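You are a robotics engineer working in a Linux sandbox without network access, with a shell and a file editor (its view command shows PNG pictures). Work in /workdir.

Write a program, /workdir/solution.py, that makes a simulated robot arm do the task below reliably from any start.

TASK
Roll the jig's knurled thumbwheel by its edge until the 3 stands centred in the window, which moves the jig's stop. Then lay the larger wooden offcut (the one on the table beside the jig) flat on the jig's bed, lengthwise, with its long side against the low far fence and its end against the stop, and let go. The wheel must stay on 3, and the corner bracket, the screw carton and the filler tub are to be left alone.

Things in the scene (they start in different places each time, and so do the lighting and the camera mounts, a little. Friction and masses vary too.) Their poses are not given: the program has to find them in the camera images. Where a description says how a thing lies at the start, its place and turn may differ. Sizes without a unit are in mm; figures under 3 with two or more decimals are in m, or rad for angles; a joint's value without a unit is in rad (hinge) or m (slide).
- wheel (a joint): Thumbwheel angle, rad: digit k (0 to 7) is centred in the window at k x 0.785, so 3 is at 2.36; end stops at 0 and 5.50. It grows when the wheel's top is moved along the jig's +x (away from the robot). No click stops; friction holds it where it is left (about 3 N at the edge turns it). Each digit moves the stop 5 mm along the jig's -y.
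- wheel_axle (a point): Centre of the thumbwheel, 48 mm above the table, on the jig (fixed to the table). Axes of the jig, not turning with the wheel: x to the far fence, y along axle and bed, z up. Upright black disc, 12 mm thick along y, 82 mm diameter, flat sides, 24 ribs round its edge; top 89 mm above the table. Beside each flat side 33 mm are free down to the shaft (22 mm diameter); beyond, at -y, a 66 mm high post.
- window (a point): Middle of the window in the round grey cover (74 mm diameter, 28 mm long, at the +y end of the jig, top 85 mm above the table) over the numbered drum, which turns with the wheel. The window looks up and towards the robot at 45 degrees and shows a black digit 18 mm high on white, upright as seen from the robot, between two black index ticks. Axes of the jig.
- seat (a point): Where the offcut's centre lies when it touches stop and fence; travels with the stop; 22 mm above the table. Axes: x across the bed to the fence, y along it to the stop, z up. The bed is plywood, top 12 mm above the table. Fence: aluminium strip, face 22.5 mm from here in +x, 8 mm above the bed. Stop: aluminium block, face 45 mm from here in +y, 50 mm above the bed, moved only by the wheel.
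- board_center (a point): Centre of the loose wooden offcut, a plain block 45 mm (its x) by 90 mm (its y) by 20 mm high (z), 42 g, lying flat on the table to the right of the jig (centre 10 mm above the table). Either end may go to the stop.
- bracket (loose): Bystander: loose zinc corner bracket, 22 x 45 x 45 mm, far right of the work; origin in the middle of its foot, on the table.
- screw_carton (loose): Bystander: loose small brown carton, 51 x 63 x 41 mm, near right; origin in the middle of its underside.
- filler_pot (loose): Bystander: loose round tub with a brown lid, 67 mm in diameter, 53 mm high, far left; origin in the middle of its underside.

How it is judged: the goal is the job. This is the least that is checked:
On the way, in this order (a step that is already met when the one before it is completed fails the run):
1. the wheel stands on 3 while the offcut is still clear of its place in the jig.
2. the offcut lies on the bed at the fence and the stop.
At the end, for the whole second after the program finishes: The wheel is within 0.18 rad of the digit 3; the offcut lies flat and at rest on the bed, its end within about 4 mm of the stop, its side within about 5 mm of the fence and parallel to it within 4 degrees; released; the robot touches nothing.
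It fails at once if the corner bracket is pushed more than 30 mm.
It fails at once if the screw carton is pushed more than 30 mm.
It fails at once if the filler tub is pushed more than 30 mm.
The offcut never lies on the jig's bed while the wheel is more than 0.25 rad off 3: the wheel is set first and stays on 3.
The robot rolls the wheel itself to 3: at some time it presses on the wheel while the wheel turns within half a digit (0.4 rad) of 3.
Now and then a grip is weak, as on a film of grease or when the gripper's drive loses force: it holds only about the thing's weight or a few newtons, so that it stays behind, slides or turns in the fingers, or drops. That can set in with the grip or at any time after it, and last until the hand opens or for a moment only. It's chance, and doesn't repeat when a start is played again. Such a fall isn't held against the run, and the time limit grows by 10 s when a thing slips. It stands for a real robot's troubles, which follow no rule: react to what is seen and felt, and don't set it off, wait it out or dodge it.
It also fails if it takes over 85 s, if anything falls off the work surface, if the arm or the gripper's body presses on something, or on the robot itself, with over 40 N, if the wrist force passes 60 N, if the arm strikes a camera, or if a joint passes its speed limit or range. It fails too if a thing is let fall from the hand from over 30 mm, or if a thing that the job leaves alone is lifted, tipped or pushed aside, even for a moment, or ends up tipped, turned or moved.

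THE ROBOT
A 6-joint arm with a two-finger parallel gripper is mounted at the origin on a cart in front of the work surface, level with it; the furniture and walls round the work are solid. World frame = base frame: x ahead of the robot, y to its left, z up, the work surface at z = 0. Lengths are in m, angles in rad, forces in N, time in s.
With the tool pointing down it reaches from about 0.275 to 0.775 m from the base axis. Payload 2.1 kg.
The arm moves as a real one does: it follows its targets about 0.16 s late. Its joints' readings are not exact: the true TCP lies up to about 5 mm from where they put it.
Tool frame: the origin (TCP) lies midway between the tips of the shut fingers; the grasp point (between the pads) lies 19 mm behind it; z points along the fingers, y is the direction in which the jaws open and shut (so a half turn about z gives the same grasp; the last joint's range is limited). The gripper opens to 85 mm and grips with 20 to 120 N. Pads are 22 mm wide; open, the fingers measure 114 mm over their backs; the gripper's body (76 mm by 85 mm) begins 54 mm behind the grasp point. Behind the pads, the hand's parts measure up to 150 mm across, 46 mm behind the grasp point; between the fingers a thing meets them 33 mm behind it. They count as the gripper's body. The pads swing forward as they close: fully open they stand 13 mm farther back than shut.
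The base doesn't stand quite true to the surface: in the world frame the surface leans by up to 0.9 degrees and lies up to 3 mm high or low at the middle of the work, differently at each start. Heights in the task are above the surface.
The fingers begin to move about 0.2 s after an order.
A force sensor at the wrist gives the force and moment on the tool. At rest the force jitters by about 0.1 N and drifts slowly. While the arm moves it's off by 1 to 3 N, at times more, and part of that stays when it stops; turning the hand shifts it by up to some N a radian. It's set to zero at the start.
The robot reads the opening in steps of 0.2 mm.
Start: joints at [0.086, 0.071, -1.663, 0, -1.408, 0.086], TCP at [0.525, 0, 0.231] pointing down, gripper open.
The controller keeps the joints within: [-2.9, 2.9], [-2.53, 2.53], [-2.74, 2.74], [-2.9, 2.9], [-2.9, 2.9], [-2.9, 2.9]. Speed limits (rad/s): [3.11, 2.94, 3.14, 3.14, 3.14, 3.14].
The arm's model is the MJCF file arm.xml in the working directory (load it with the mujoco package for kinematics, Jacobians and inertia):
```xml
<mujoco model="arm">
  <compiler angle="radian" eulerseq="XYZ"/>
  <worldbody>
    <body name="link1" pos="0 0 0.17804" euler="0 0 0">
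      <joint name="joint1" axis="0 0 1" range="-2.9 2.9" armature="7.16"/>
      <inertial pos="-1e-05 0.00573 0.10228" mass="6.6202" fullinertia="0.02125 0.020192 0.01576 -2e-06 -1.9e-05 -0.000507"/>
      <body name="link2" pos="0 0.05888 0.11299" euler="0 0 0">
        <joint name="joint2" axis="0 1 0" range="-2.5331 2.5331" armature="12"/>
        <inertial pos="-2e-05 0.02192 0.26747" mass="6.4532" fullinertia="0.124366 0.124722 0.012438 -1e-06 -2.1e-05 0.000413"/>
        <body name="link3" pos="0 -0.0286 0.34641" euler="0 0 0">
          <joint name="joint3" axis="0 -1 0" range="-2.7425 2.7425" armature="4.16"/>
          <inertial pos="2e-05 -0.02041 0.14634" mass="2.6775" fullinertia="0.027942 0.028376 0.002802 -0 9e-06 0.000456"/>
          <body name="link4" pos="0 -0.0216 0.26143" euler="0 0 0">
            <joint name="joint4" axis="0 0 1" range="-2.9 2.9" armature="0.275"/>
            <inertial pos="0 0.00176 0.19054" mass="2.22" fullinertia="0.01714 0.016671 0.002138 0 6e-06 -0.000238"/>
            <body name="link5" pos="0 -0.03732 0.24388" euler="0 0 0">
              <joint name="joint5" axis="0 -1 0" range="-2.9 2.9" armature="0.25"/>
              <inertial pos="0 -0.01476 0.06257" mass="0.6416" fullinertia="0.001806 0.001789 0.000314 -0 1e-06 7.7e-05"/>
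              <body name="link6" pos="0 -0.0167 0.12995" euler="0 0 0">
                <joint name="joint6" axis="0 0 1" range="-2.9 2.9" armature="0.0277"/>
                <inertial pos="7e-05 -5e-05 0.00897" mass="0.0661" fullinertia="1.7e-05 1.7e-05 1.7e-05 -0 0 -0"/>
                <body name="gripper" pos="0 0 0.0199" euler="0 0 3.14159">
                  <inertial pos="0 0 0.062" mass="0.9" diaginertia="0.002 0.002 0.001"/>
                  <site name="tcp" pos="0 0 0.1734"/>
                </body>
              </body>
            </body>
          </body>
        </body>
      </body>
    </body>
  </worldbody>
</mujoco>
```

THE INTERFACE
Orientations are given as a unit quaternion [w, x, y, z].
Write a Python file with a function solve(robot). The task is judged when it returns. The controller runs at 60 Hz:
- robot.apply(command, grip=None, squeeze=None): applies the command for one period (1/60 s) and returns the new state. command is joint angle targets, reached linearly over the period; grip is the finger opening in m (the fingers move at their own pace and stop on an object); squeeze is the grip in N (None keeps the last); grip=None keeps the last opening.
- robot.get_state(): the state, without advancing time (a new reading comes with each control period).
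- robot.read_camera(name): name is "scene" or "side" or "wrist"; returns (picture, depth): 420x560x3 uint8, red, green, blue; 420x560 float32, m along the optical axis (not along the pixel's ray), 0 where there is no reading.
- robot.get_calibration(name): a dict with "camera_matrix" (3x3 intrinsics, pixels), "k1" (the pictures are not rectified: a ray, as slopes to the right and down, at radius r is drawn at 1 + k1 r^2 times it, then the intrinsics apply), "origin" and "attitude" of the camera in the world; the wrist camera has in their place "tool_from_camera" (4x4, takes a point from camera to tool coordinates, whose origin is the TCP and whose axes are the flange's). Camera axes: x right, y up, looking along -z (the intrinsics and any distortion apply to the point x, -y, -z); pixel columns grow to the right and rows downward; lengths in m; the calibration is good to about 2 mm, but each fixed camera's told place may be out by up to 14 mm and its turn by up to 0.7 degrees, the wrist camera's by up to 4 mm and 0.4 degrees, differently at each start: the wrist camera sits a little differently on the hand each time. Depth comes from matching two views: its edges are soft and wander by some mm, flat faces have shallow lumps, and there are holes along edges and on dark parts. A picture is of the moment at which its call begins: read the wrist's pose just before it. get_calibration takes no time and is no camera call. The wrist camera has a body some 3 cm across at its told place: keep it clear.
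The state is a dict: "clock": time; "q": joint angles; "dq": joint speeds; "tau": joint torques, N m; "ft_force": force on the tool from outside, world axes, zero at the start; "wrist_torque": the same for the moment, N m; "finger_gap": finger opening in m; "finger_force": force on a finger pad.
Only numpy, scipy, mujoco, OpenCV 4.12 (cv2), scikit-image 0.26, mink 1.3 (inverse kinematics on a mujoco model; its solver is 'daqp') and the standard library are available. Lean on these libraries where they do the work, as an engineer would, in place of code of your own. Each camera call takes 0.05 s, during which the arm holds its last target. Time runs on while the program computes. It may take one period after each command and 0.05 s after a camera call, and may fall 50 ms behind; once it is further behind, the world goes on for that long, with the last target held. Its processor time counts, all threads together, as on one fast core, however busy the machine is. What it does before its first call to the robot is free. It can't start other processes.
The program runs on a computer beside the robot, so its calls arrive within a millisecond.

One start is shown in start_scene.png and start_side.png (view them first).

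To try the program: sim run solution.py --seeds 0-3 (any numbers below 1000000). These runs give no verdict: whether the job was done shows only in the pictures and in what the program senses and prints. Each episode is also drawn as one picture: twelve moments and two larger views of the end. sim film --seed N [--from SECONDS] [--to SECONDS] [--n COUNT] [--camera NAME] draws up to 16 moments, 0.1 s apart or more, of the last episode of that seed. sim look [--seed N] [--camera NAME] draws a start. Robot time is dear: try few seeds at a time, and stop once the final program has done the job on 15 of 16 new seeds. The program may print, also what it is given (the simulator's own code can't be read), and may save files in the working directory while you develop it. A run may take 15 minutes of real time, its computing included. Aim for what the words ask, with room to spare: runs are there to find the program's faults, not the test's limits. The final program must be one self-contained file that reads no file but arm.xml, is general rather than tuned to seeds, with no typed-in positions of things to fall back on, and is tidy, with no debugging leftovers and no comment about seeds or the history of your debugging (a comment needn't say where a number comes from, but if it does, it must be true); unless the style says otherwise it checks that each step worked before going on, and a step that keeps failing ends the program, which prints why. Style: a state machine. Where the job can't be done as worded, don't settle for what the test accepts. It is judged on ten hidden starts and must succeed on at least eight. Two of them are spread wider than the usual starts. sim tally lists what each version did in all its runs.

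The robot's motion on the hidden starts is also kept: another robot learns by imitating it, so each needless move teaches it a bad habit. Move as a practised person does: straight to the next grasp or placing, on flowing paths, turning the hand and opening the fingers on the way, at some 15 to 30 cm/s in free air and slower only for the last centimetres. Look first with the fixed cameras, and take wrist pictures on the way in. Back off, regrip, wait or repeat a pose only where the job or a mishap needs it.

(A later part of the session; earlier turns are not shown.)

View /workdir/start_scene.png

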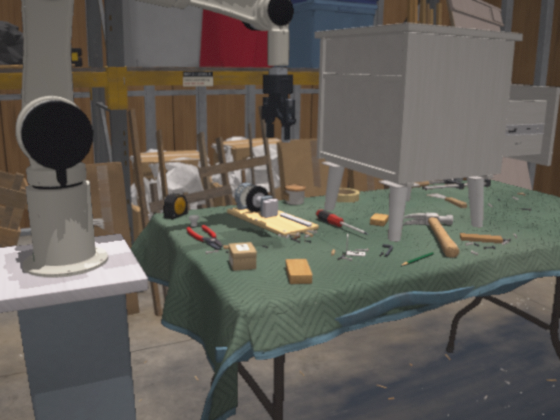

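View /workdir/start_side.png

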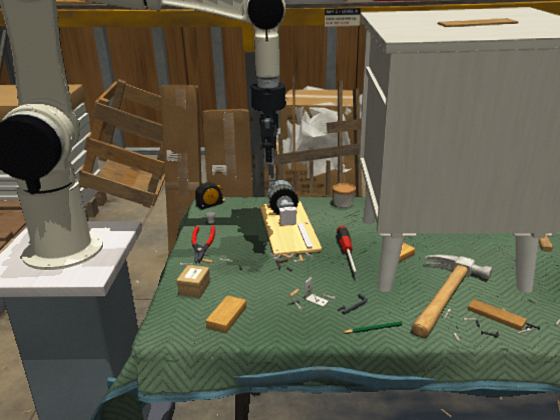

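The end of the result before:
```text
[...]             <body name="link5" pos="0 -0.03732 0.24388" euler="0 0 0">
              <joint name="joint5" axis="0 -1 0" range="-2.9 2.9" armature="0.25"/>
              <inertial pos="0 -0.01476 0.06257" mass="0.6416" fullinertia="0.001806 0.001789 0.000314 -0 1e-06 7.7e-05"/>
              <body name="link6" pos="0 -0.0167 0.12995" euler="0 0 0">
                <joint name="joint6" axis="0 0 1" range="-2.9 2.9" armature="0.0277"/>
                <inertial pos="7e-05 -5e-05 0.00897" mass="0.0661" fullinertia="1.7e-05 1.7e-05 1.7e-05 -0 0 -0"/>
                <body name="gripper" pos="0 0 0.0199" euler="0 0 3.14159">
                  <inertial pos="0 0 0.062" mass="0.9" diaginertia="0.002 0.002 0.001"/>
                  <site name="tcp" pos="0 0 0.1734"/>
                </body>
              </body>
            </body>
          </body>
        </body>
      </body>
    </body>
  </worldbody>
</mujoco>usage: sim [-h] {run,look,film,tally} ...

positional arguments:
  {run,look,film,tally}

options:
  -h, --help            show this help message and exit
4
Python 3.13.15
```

```bash
cd /workdir; for c in run look film tally; do sim $c --help; done; ls pics; sim look --seed 1; sim look --seed 1 --camera wrist; ls pics
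```

```text
usage: sim run [-h] [--seeds SEEDS] [--film] program

positional arguments:
  program

options:
  -h, --help     show this help message and exit
  --seeds SEEDS
  --film
usage: sim look [-h] [--seed SEED] [--camera CAMERA]

options:
  -h, --help       show this help message and exit
  --seed SEED
  --camera CAMERA
usage: sim film [-h] [--seed SEED] [--from START] [--to STOP] [--n N]
                [--camera CAMERA]

options:
  -h, --help       show this help message and exit
  --seed SEED
  --from START
  --to STOP
  --n N
  --camera CAMERA
usage: sim tally [-h] [program]

positional arguments:
  program

options:
  -h, --help  show this help message and exit
picture: /workdir/pics/look_1.png
picture: /workdir/pics/look_2.png
look_1.png
look_2.png
```

View /workdir/pics/look_1.png

View /workdir/pics/look_2.png

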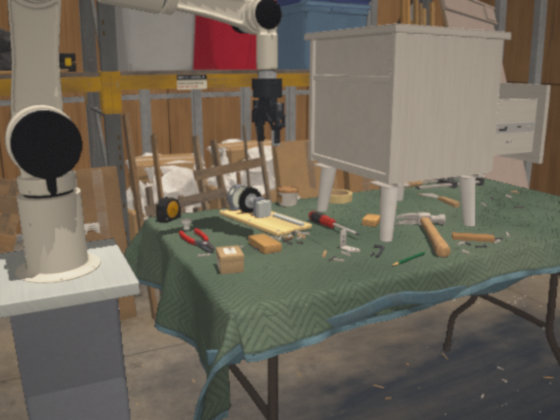

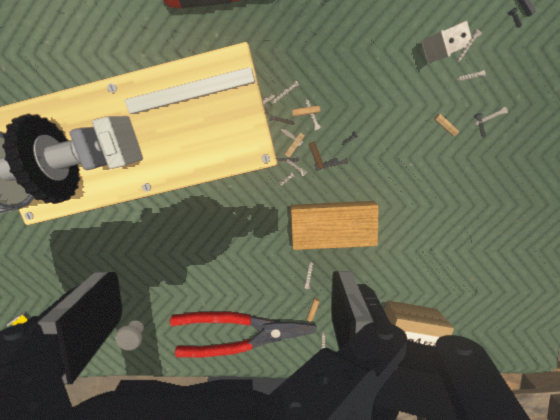

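```bash
cd /workdir; mkdir -p data; cat > cap.py <<'E'
import pickle, os, glob, numpy as np
def solve(robot):
    d={'state':robot.get_state()}
    for n in ('scene','side','wrist'):
        d[n]=robot.read_camera(n); d[n+'_cal']=robot.get_calibration(n)
    k=len(glob.glob('data/start_*.pkl'))
    import time
    pickle.dump(d,open('data/start_%d_%d.pkl'%(k,os.getpid()),'wb'))
    print(k,os.getpid(),d['state']); 
    for n in ('scene','side','wrist'): print(d[n+'_cal'])
E
time sim run cap.py --seeds 0-5; ls data pics
```

```text
seed 0: ran (1.45 s)
  peaks (forces smoothed over 0.04 s; joint_speed as a share of its limit): {'wrist_N': 0.01, 'joint_speed': 0.0}
  printed:
    2 942 {'clock': 0.0, 'q': array([ 8.64929784e-02,  7.09423315e-02, -1.66331594e+00,  7.60674731e-05,
           -1.40770745e+00,  8.64717241e-02]), 'dq': array([ 1.24200248e-03, -7.10038097e-04, -2.55765716e-03, -7.49152581e-04,
           -5.39897239e-04, -8.43096106e-05]), 'tau': array([-1.98141962e-01, -2.41669123e+01,  2.39549185e+01, -8.04691933e-01,
           -6.81087171e-03,  2.28460956e-03]), 'ft_force': array([0., 0., 0.]), 'wrist_torque': array([-3.40108678e-05, -4.78543776e-04,  2.89476107e-04]), 'finger_force': 0.0, 'finger_gap': 0.08543200000000001}
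    {'camera_matrix': array([[519.39973926,   0.        , 273.93832111],
           [  0.        , 519.39973926, 205.89128019],
           [  0.        ,   0.        ,   1.        ]]), 'k1': -0.10930153066146056, 'origin': array([-0.04399562, -1.20233144,  0.41560168]), 'attitude': array([ 0.76450645,  0.60431698, -0.12235993, -0.1880397 ])}
    {'camera_matrix': array([[541.15796933,   0.        , 284.00301515],
           [  0.        , 541.15796933, 220.79529694],
           [  0.        ,   0.        ,   1.        ]]), 'k1': 0.07351141047639324, 'origin': array([ 0.58768274, -1.15038917,  0.67284404]), 'attitude': array([0.85288237, 0.52151422, 0.02206442, 0.01130227])}
    {'camera_matrix': array([[355.15855313,   0.        , 280.68971961],
           [  0.        , 355.15855313, 209.50153619],
           [  0.        ,   0.        ,   1.        ]]), 'k1': -0.005070778125236917, 'tool_from_camera': array([[-1.30301485e-04,  9.61925692e-01,  2.73311081e-01,
             7.05266319e-02],
           [ 9.99999796e-01, -4.55363225e-05,  6.37017776e-04,
             1.98321155e-02],
           [ 6.25209346e-04,  2.73311108e-01, -9.61925489e-01,
            -1.42384616e-01],
           [ 0.00000000e+00,  0.00000000e+00,  0.00000000e+00,
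             1.00000000e+00]])}
seed 1: ran (1.45 s)
  peaks (forces smoothed over 0.04 s; joint_speed as a share of its limit): {'wrist_N': 0.01, 'joint_speed': 0.0}
  printed:
    0 944 {'clock': 0.0, 'q': array([ 8.65037327e-02,  7.09485355e-02, -1.66374515e+00,  6.08954116e-05,
           -1.40770775e+00,  8.65064075e-02]), 'dq': array([-0.00051649,  0.00053457, -0.00212519, -0.0002873 ,  0.0024302 ,
            0.00206657]), 'tau': array([-6.56277306e-02, -2.37454126e+01,  2.14273892e+01, -7.86916814e-01,
            3.01411911e-02,  5.37870249e-03]), 'ft_force': array([0., 0., 0.]), 'wrist_torque': array([0.00554659, 0.00369752, 0.00209002]), 'finger_force': 0.0, 'finger_gap': 0.08543200000000001}
    {'camera_matrix': array([[519.39973926,   0.        , 273.93832111],
           [  0.        , 519.39973926, 205.89128019],
           [  0.        ,   0.        ,   1.        ]]), 'k1': -0.10930153066146056, 'origin': array([-0.01923422, -1.17775245,  0.42574374]), 'attitude': array([ 0.77184294,  0.59540738, -0.1305649 , -0.18083511])}
    {'camera_matrix': array([[541.15796933,   0.        , 284.00301515],
           [  0.        , 541.15796933, 220.79529694],
           [  0.        ,   0.        ,   1.        ]]), 'k1': 0.07351141047639324, 'origin': array([ 0.61406522, -1.13999126,  0.70398907]), 'attitude': array([0.86432436, 0.50192782, 0.02575239, 0.01867275])}
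    {'camera_matrix': array([[355.15855313,   0.        , 280.68971961],
           [  0.        , 355.15855313, 209.50153619],
           [  0.        ,   0.        ,   1.        ]]), 'k1': -0.005070778125236917, 'tool_from_camera': array([[-1.30301485e-04,  9.61925692e-01,  2.73311081e-01,
             7.05267102e-02],
           [ 9.99999796e-01, -4.55363225e-05,  6.37017776e-04,
             1.98313500e-02],
           [ 6.25209346e-04,  2.73311108e-01, -9.61925489e-01,
            -1.42384606e-01],
           [ 0.00000000e+00,  0.00000000e+00,  0.00000000e+00,
             1.00000000e+00]])}
seed 2: ran (1.45 s)
  peaks (forces smoothed over 0.04 s; joint_speed as a share of its limit): {'wrist_N': 0.02, 'joint_speed': 0.0}
  printed:
    3 948 {'clock': 0.0, 'q': array([ 8.65248844e-02,  7.06343861e-02, -1.66373605e+00,  7.51568294e-05,
           -1.40771667e+00,  8.65170482e-02]), 'dq': array([-0.00076172, -0.00129876,  0.0015452 ,  0.00078393,  0.00156951,
           -0.00190764]), 'tau': array([-2.26670797e-01, -2.79787079e+01,  2.13374985e+01, -8.08314381e-01,
           -1.27910983e-02, -4.09118818e-03]), 'ft_force': array([0., 0., 0.]), 'wrist_torque': array([-8.51465182e-05,  8.05798998e-04,  6.07647748e-04]), 'finger_force': 0.0, 'finger_gap': 0.08543200000000001}
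    {'camera_matrix': array([[519.39973926,   0.        , 273.93832111],
           [  0.        , 519.39973926, 205.89128019],
           [  0.        ,   0.        ,   1.        ]]), 'k1': -0.10930153066146056, 'origin': array([-0.05243442, -1.19700374,  0.40883085]), 'attitude': array([ 0.76895736,  0.60002635, -0.13585034, -0.17383223])}
    {'camera_matrix': array([[541.15796933,   0.        , 284.00301515],
           [  0.        , 541.15796933, 220.79529694],
           [  0.        ,   0.        ,   1.        ]]), 'k1': 0.07351141047639324, 'origin': array([ 0.61077424, -1.14791945,  0.68807116]), 'attitude': array([0.85134386, 0.52405287, 0.01542646, 0.01855389])}
    {'camera_matrix': array([[355.15855313,   0.        , 280.68971961],
           [  0.        , 355.15855313, 209.50153619],
           [  0.        ,   0.        ,   1.        ]]), 'k1': -0.005070778125236917, 'tool_from_camera': array([[-1.30301485e-04,  9.61925692e-01,  2.73311081e-01,
             7.05267394e-02],
           [ 9.99999796e-01, -4.55363225e-05,  6.37017776e-04,
             1.98260814e-02],
           [ 6.25209346e-04,  2.73311108e-01, -9.61925489e-01,
            -1.42382510e-01],
           [ 0.00000000e+00,  0.00000000e+00,  0.00000000e+00,
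             1.00000000e+00]])}
seed 3: ran (1.45 s)
  peaks (forces smoothed over 0.04 s; joint_speed as a share of its limit): {'wrist_N': 0.01, 'joint_speed': 0.0}
  printed:
    1 946 {'clock': 0.0, 'q': array([ 8.65072166e-02,  7.06329180e-02, -1.66333639e+00,  7.15214119e-05,
           -1.40768127e+00,  8.64995389e-02]), 'dq': array([-0.00106199,  0.00120825, -0.00056534,  0.00162322,  0.00089999,
           -0.00140195]), 'tau': array([ 4.46026522e-03, -2.83854206e+01,  2.38639320e+01, -7.84405262e-01,
           -3.77696938e-02, -6.86579678e-04]), 'ft_force': array([0., 0., 0.]), 'wrist_torque': array([-0.00436653,  0.00068392,  0.00332871]), 'finger_force': 0.0, 'finger_gap': 0.08543200000000001}
    {'camera_matrix': array([[519.39973926,   0.        , 273.93832111],
           [  0.        , 519.39973926, 205.89128019],
           [  0.        ,   0.        ,   1.        ]]), 'k1': -0.10930153066146056, 'origin': array([-0.04542498, -1.18100358,  0.41230862]), 'attitude': array([ 0.7739368 ,  0.59663622, -0.14498225, -0.15500711])}
    {'camera_matrix': array([[541.15796933,   0.        , 284.00301515],
           [  0.        , 541.15796933, 220.79529694],
           [  0.        ,   0.        ,   1.        ]]), 'k1': 0.07351141047639324, 'origin': array([ 0.57659981, -1.14257964,  0.69200235]), 'attitude': array([ 0.85984438,  0.50958041, -0.00559205,  0.03105135])}
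    {'camera_matrix': array([[355.15855313,   0.        , 280.68971961],
           [  0.        , 355.15855313, 209.50153619],
           [  0.        ,   0.        ,   1.        ]]), 'k1': -0.005070778125236917, 'tool_from_camera': array([[-1.30301485e-04,  9.61925692e-01,  2.73311081e-01,
             7.05269071e-02],
           [ 9.99999796e-01, -4.55363225e-05,  6.37017776e-04,
             1.98300978e-02],
           [ 6.25209346e-04,  2.73311108e-01, -9.61925489e-01,
            -1.42384881e-01],
           [ 0.00000000e+00,  0.00000000e+00,  0.00000000e+00,
             1.00000000e+00]])}
seed 4: ran (1.45 s)
  peaks (forces smoothed over 0.04 s; joint_speed as a share of its limit): {'wrist_N': 0.01, 'joint_speed': 0.0}
  printed:
    4 975 {'clock': 0.0, 'q': array([ 8.65054427e-02,  7.06381336e-02, -1.66332602e+00,  8.13217608e-05,
           -1.40770409e+00,  8.64986265e-02]), 'dq': array([-0.00030456,  0.00030871, -0.00052055, -0.00102475, -0.0015873 ,
            0.0005441 ]), 'tau': array([-6.60898304e-04, -2.75668767e+01,  2.40069755e+01, -7.80584799e-01,
            1.17441742e-02, -3.09465739e-03]), 'ft_force': array([0., 0., 0.]), 'wrist_torque': array([ 0.00077459, -0.00144874,  0.00677938]), 'finger_force': 0.0, 'finger_gap': 0.08543200000000001}
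    {'camera_matrix': array([[519.39973926,   0.        , 273.93832111],
           [  0.        , 519.39973926, 205.89128019],
           [  0.        ,   0.        ,   1.        ]]), 'k1': -0.10930153066146056, 'origin': array([-0.02954043, -1.1696063 ,  0.45790479]), 'attitude': array([ 0.78138579,  0.58372185, -0.12945866, -0.17873305])}
    {'camera_matrix': array([[541.15796933,   0.        , 284.00301515],
           [  0.        , 541.15796933, 220.79529694],
           [  0.        ,   0.        ,   1.        ]]), 'k1': 0.07351141047639324, 'origin': array([ 0.60021041, -1.14017927,  0.71039052]), 'attitude': array([0.85881595, 0.51146454, 0.01173261, 0.02648632])}
    {'camera_matrix': array([[355.15855313,   0.        , 280.68971961],
           [  0.        , 355.15855313, 209.50153619],
           [  0.        ,   0.        ,   1.        ]]), 'k1': -0.005070778125236917, 'tool_from_camera': array([[-1.30301485e-04,  9.61925692e-01,  2.73311081e-01,
             7.05266023e-02],
           [ 9.99999796e-01, -4.55363225e-05,  6.37017776e-04,
             1.98328974e-02],
           [ 6.25209346e-04,  2.73311108e-01, -9.61925489e-01,
            -1.42384838e-01],
           [ 0.00000000e+00,  0.00000000e+00,  0.00000000e+00,
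             1.00000000e+00]])}
seed 5: ran (1.45 s)
  peaks (forces smoothed over 0.04 s; joint_speed as a share of its limit): {'wrist_N': 0.01, 'joint_speed': 0.0}
  printed:
    5 978 {'clock': 0.0, 'q': array([ 8.65142916e-02,  7.09412405e-02, -1.66333257e+00,  5.41501236e-05,
           -1.40769805e+00,  8.64820523e-02]), 'dq': array([ 0.0007864 ,  0.00279052, -0.00128684, -0.00227237,  0.00107033,
           -0.00019241]), 'tau': array([-3.03038563e-01, -2.42046757e+01,  2.39446004e+01, -8.09880931e-01,
           -1.27575858e-02,  2.66509885e-03]), 'ft_force': array([0., 0., 0.]), 'wrist_torque': array([-0.00652441, -0.00229471, -0.00055662]), 'finger_force': 0.0, 'finger_gap': 0.08543200000000001}
    {'camera_matrix': array([[519.39973926,   0.        , 273.93832111],
           [  0.        , 519.39973926, 205.89128019],
           [  0.        ,   0.        ,   1.        ]]), 'k1': -0.10930153066146056, 'origin': array([-0.03327326, -1.17142077,  0.40485849]), 'attitude': array([ 0.76311689,  0.60522765, -0.13217547, -0.18406995])}
    {'camera_matrix': array([[541.15796933,   0.        , 284.00301515],
           [  0.        , 541.15796933, 220.79529694],
           [  0.        ,   0.        ,   1.        ]]), 'k1': 0.07351141047639324, 'origin': array([ 0.61205859, -1.1603932 ,  0.67835134]), 'attitude': array([0.85060763, 0.52462016, 0.02468743, 0.02511736])}
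    {'camera_matrix': array([[355.15855313,   0.        , 280.68971961],
           [  0.        , 355.15855313, 209.50153619],
           [  0.        ,   0.        ,   1.        ]]), 'k1': -0.005070778125236917, 'tool_from_camera': array([[-1.30301485e-04,  9.61925692e-01,  2.73311081e-01,
             7.05267487e-02],
           [ 9.99999796e-01, -4.55363225e-05,  6.37017776e-04,
             1.98263928e-02],
           [ 6.25209346e-04,  2.73311108e-01, -9.61925489e-01,
            -1.42382674e-01],
           [ 0.00000000e+00,  0.00000000e+00,  0.00000000e+00,
             1.00000000e+00]])}
6 run
data:
start_0_944.pkl
start_1_946.pkl
start_2_942.pkl
start_3_948.pkl
start_4_975.pkl
start_5_978.pkl

pics:
look_1.png
look_2.png

real	0m14.868s
user	0m0.038s
sys	0m0.004s
```

```bash
cd /workdir/data; mv start_0_944.pkl s1.pkl; mv start_1_946.pkl s3.pkl; mv start_2_942.pkl s0.pkl; mv start_3_948.pkl s2.pkl; mv start_4_975.pkl s4.pkl; mv start_5_978.pkl s5.pkl; cd ..
cat > v1.py <<'E'
import pickle,cv2,numpy as np
D=[pickle.load(open(f'data/s{i}.pkl','rb')) for i in range(6)]
def grid(ims,c): return np.vstack([np.hstack(ims[i:i+c]) for i in range(0,len(ims),c)])
cv2.imwrite('pics/a.png',grid([d['wrist'][0][...,::-1] for d in D],3))
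cv2.imwrite('pics/b.png',grid([cv2.applyColorMap(np.clip((d['wrist'][1]-0.25)/0.2*255,0,255).astype('uint8'),cv2.COLORMAP_TURBO) for d in D],3))
cv2.imwrite('pics/c.png',grid([cv2.resize(d['side'][0][150:370,140:420,::-1],None,fx=2,fy=2,interpolation=cv2.INTER_CUBIC) for d in D],3))
cv2.imwrite('pics/d.png',grid([cv2.resize(d['scene'][0][160:300,180:367,::-1],None,fx=3,fy=3,interpolation=cv2.INTER_CUBIC) for d in D],3))
E
python v1.py
```

View /workdir/pics/a.png

View /workdir/pics/b.png

View /workdir/pics/c.png

View /workdir/pics/d.png

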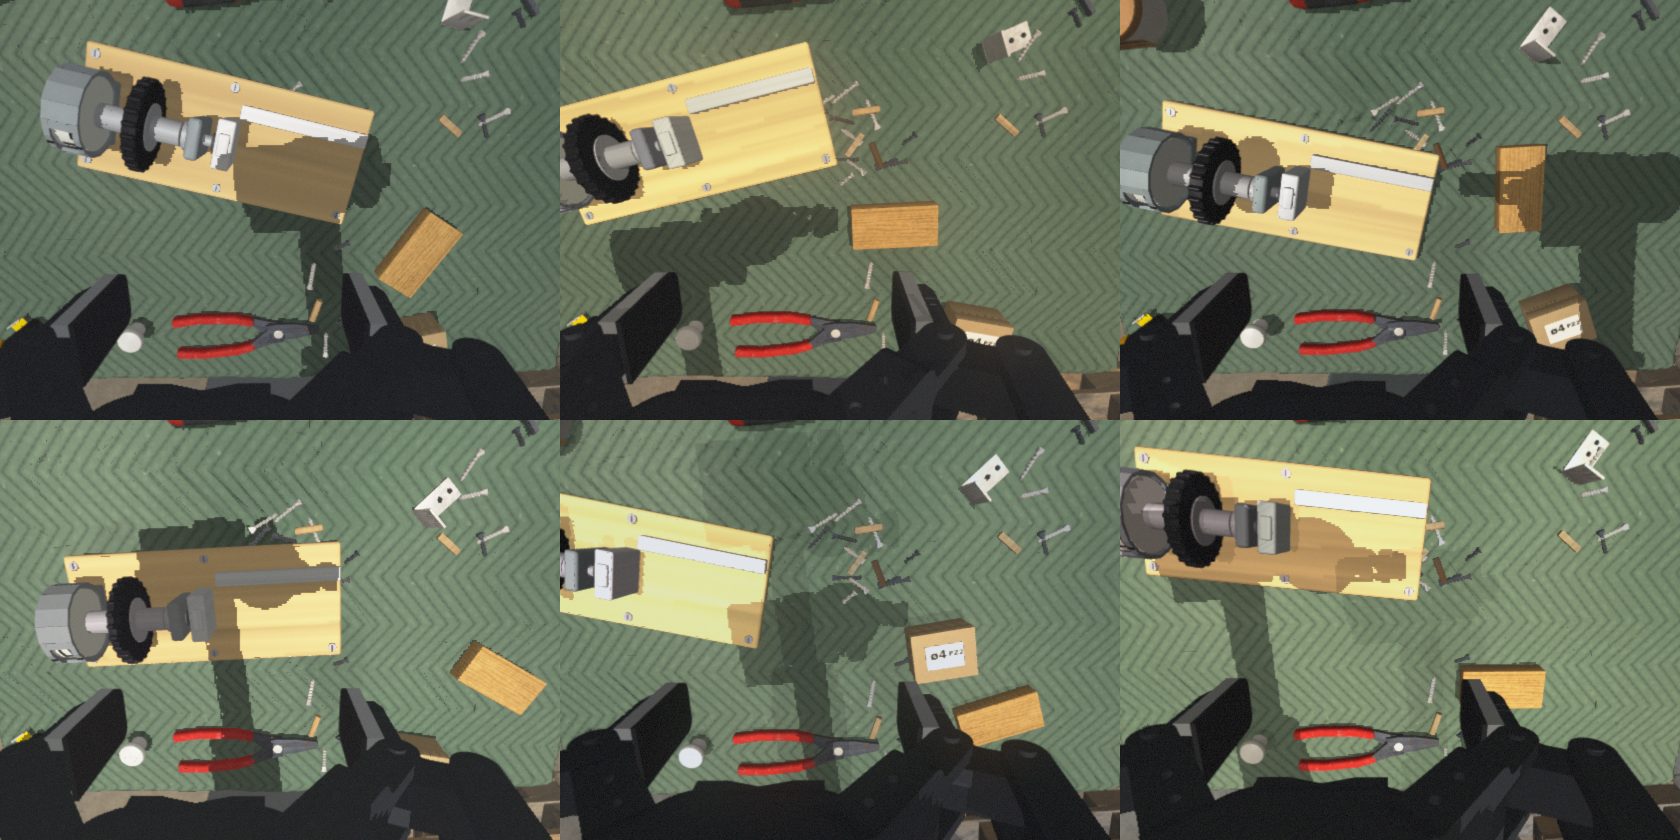

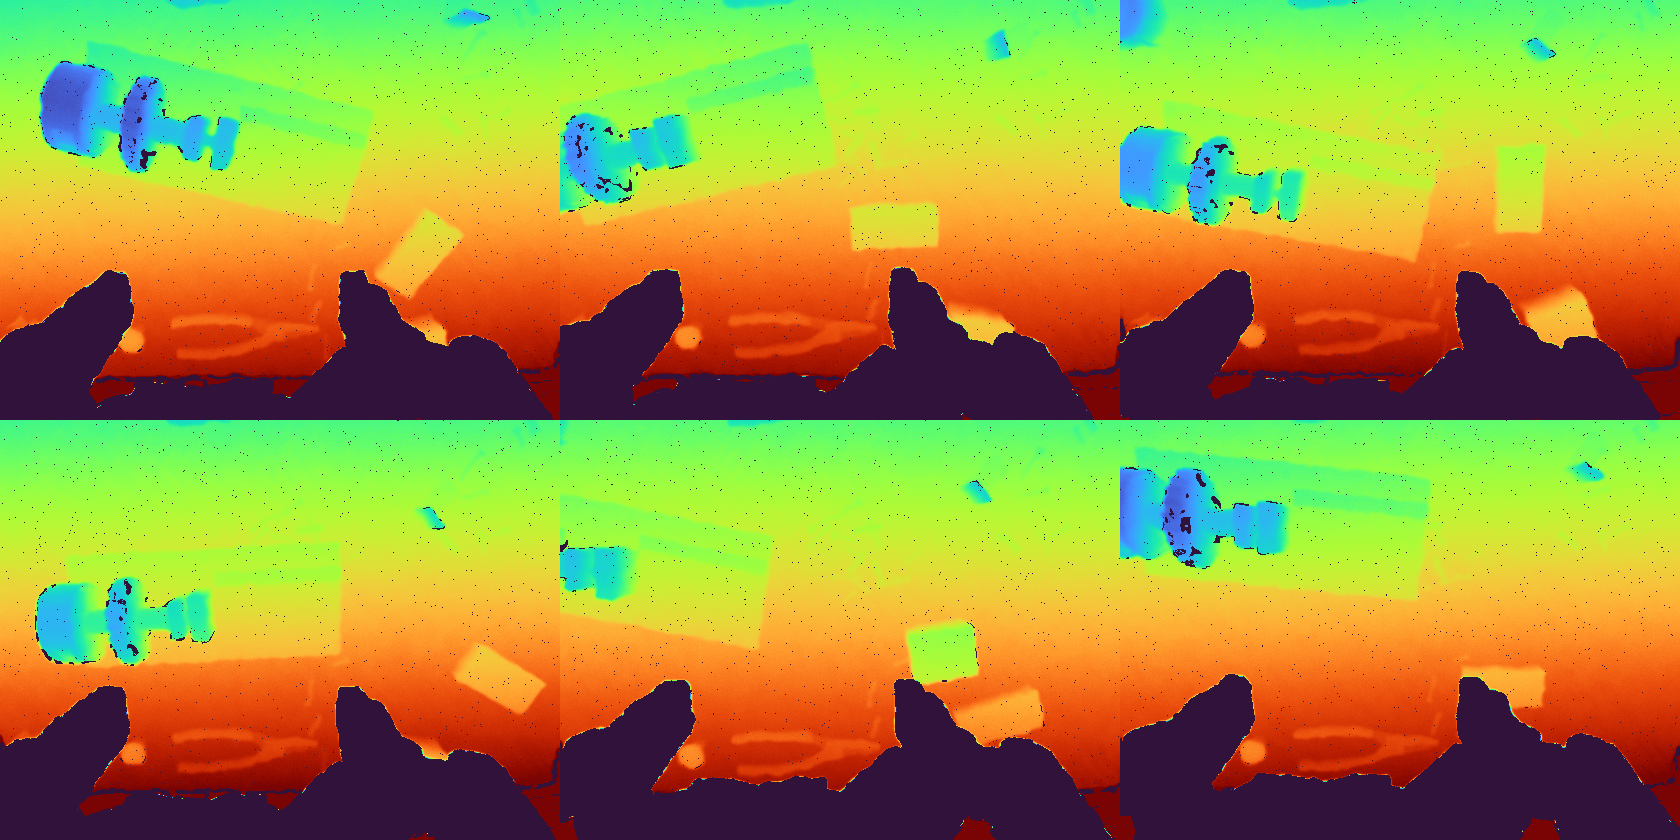

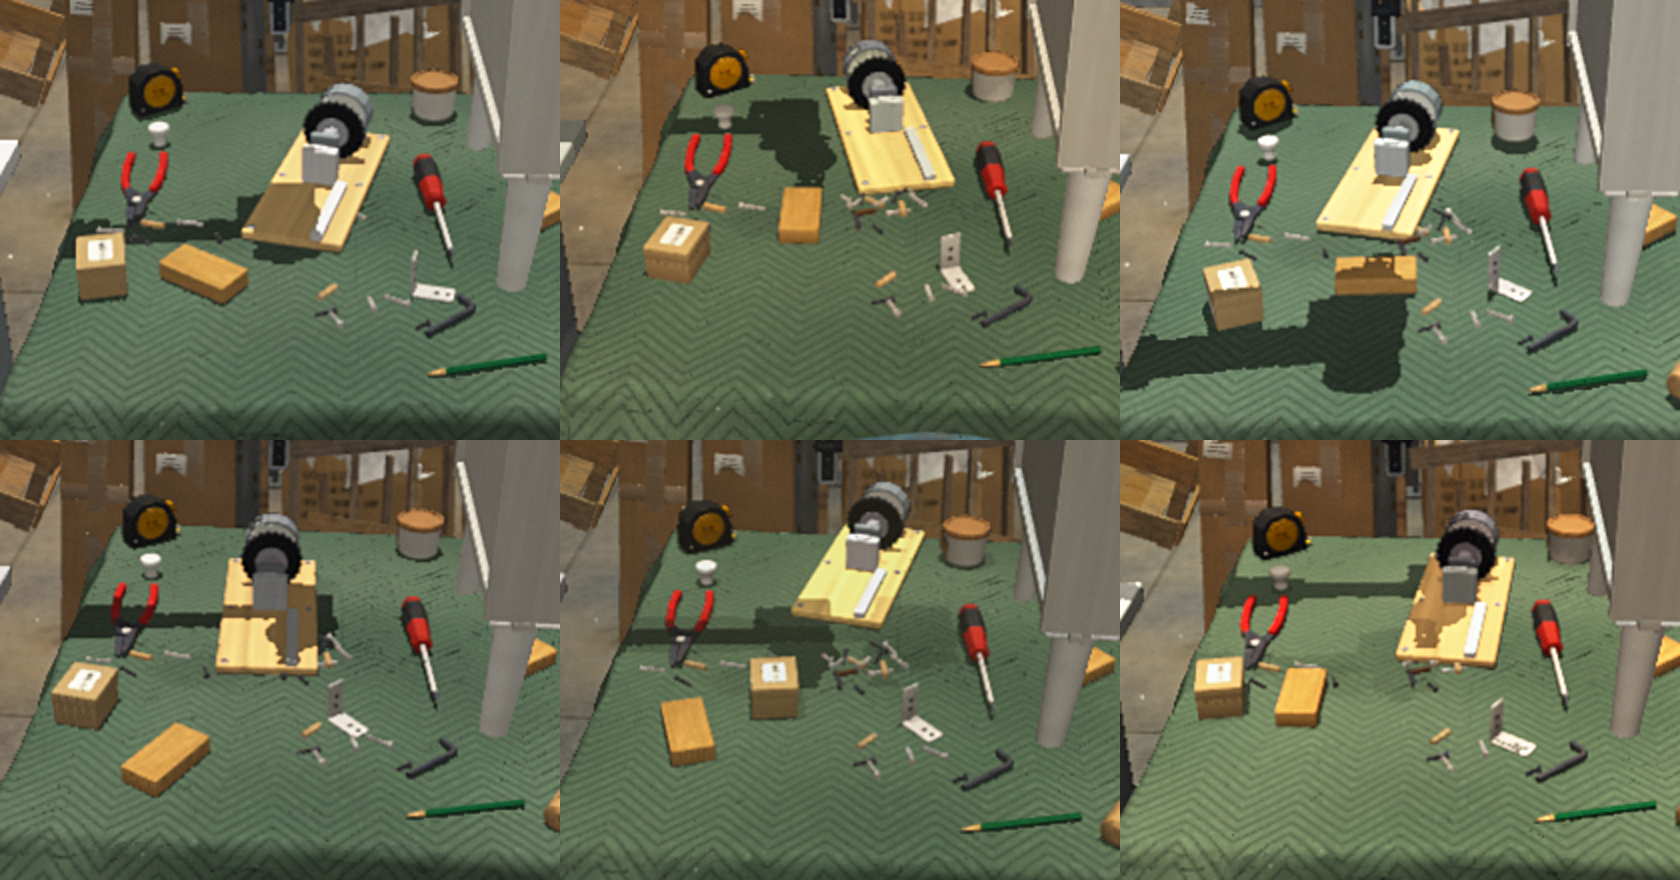

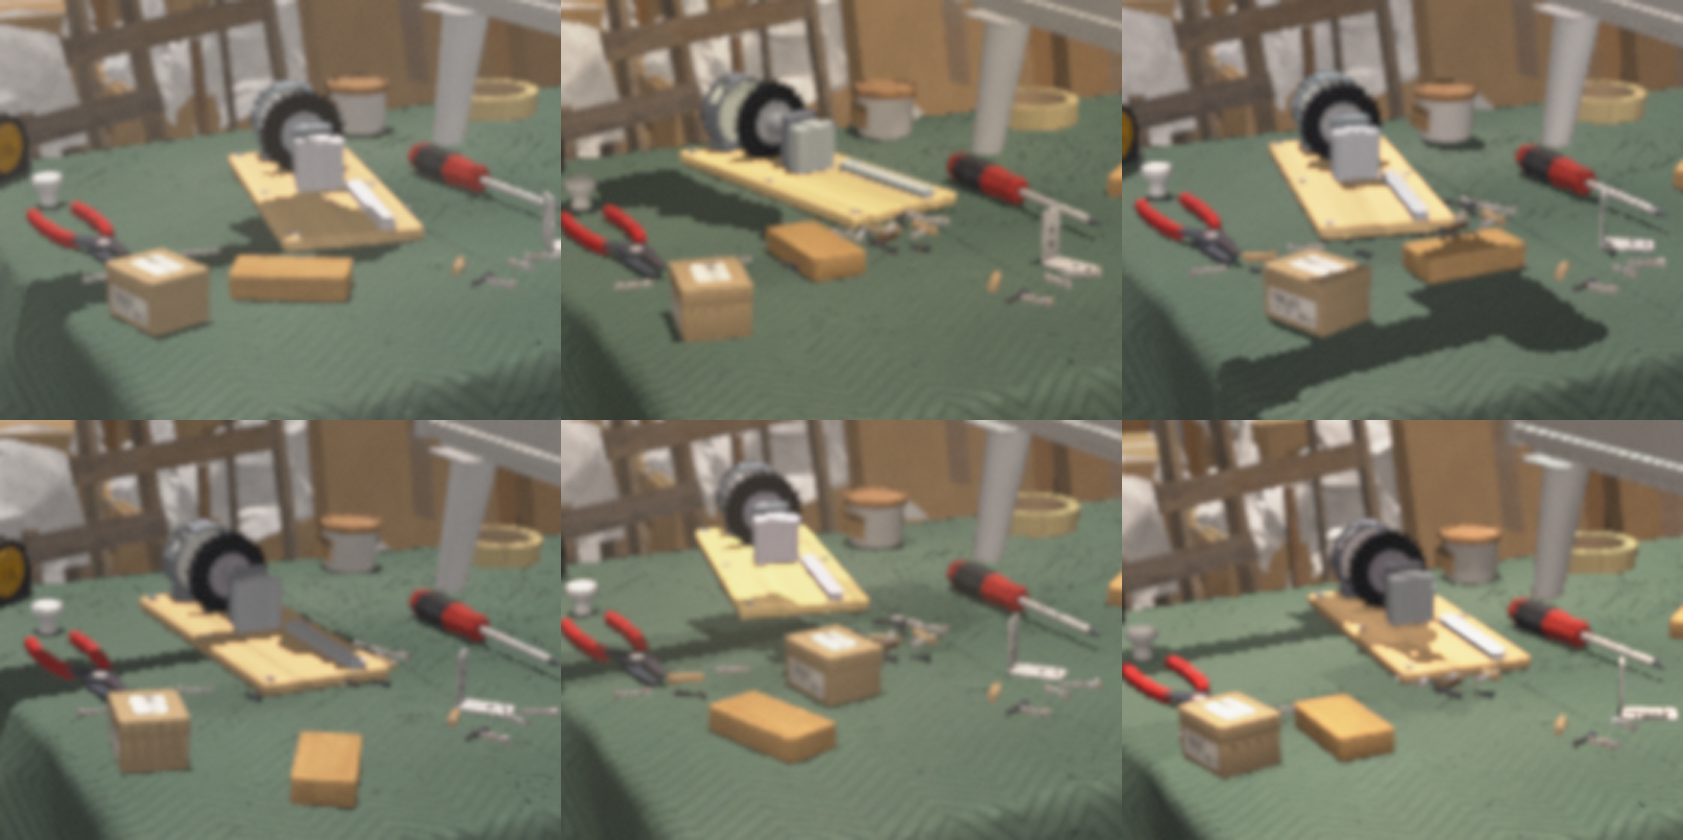

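```bash
cd /workdir; cat > lib.py <<'E'
import pickle,cv2,numpy as np,mujoco
from scipy.spatial.transform import Rotation as Rot
M=mujoco.MjModel.from_xml_path('arm.xml'); Dm=mujoco.MjData(M)
def fk(q):
    Dm.qpos[:]=q; mujoco.mj_kinematics(M,Dm); T=np.eye(4); T[:3,:3]=Dm.site_xmat[0].reshape(3,3); T[:3,3]=Dm.site_xpos[0]; return T
def rays(c):
    K=c['camera_matrix']; u,v=np.meshgrid(np.arange(560),np.arange(420))
    x=(u-K[0,2])/K[0,0]; y=(v-K[1,2])/K[1,1]; a,b=x.copy(),y.copy()
    for _ in range(10):
        s=1+c['k1']*(a*a+b*b); a,b=x/s,y/s
    return np.dstack([a,-b,-np.ones_like(a)])
def campose(c,q=None):
    if 'tool_from_camera' in c: return fk(q)@c['tool_from_camera']
    T=np.eye(4); T[:3,:3]=Rot.from_quat(c['attitude'],scalar_first=True).as_matrix(); T[:3,3]=c['origin']; return T
def cloud(c,dep,q=None):
    T=campose(c,q); return (rays(c)*dep[...,None])@T[:3,:3].T+T[:3,3]
def grid(ims,c):
    ims=list(ims)
    while len(ims)%c: ims.append(np.zeros_like(ims[0]))
    return np.vstack([np.hstack(ims[i:i+c]) for i in range(0,len(ims),c)])
def plane(P):
    m=np.abs(P[:,2]-np.median(P[:,2]))<0.015
    for t in (0.006,0.003,0.002,0.0015):
        A=np.c_[P[:,:2],np.ones(len(P))]; w=np.linalg.lstsq(A[m],P[m,2],rcond=None)[0]; r=P[:,2]-A@w; m=np.abs(r)<t
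    return w,r[m].std()
E
cat > v2.py <<'E'
from lib import *
D=[pickle.load(open(f'data/s{i}.pkl','rb')) for i in range(6)]
print(fk(D[0]['state']['q']).round(3))
for cam in ('wrist','side','scene'):
  ims=[]
  for d in D:
    im,dep=d[cam]; P=cloud(d[cam+'_cal'],dep,d['state']['q']); ok=(dep>0)&(P[...,0]>.3)&(P[...,0]<.72)&(np.abs(P[...,1])<.35)
    w,s=plane(P[ok]); print(cam,w.round(4),s, w@[.5,0,1])
    h=P[...,2]-P[...,:2]@w[:2]-w[2]
    ok=(dep>0)&(h<.2)&(h>-.02)
    res=.001 if cam=='wrist' else .002
    H=np.full((int(.56/res),int(.8/res)),-1.0); i=((.83-P[...,0])/res).astype(int); j=((.4-P[...,1])/res).astype(int); ok&=(i>=0)&(i<H.shape[0])&(j>=0)&(j<H.shape[1])
    np.maximum.at(H,(i[ok],j[ok]),h[ok])
    c=cv2.applyColorMap(np.clip((H+.005)/.095*255,0,255).astype('uint8'),cv2.COLORMAP_TURBO); c[H<-.5]=0
    ims.append(cv2.resize(c,(800,560),interpolation=cv2.INTER_NEAREST))
  cv2.imwrite(f'pics/h_{cam}.png',grid(ims,2))
d=D[0];P=cloud(d['side_cal'],d['side'][1]); m=(P[...,2]>.16)&(P[...,2]<.45)&(P[...,0]>.65)&(np.abs(P[...,1])<.4)&(d['side'][1]>0)
for y in np.arange(-.4,.4,.05):
    k=m&(np.abs(P[...,1]-y)<.025)
    if k.sum()>5: print(round(y,2),np.percentile(P[k][:,0],2).round(3),P[k][:,2].min().round(3))
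E
python v2.py
```

View /workdir/pics/h_wrist.png

View /workdir/pics/h_side.png

```text
[[ 1.     0.    -0.     0.525]
 [ 0.    -1.     0.     0.   ]
 [-0.    -0.    -1.     0.231]
 [ 0.     0.     0.     1.   ]]
wrist [0.0026 0.0143 0.0038] 0.000714684418078839 0.005051388986635393
wrist [-0.0098  0.0008  0.0055] 0.0007180259463189395 0.0006265791634152886
wrist [ 0.0066  0.0071 -0.0043] 0.0007284143237720897 -0.001030376557702117
wrist [ 0.0169  0.0074 -0.0094] 0.0007285942926934584 -0.0009299275310238973
wrist [-0.0069 -0.0014  0.004 ] 0.0007252892741850812 0.0005766856588391395
wrist [ 0.0045  0.0126 -0.0054] 0.0007154761184565637 -0.003163078135721099
side [-0.0123  0.0142  0.0112] 0.0008441674518135301 0.005047656373834377
side [-0.0151  0.0026  0.0029] 0.0008533286395938768 -0.004597053886172441
side [ 0.0111  0.0224 -0.002 ] 0.0008467866402799502 0.003579055916895598
side [ 0.0171 -0.0043 -0.0249] 0.000850040305464783 -0.016317425817572735
side [-0.0172  0.0104  0.0149] 0.0008472634577285225 0.006273255985402864
side [0.0006 0.0237 0.009 ] 0.0008539828297946799 0.009359238144264396
scene [-0.0112  0.0203  0.0242] 0.0008459657801308328 0.01856191780225757
scene [-0.0047  0.0128  0.0079] 0.0008394622814640402 0.0055837074292745745
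scene [0.0074 0.03   0.0063] 0.0008380546250837579 0.009984300714957269
scene [ 0.0184  0.0071 -0.0213] 0.0008419085759087523 -0.012064962384261581
scene [-0.0134 -0.0021  0.0113] 0.0008350997876900934 0.004602871007849482
scene [-0.0002  0.0152 -0.0069] 0.0008396998077800289 -0.007026261512851216
-0.2 0.748 0.16
-0.15 0.745 0.163
-0.1 0.744 0.162
-0.05 0.743 0.166
-0.0 0.746 0.164
0.05 0.748 0.163
0.1 0.748 0.169
0.15 0.746 0.168
0.2 0.746 0.169
0.25 0.751 0.238
0.35 0.761 0.203
```

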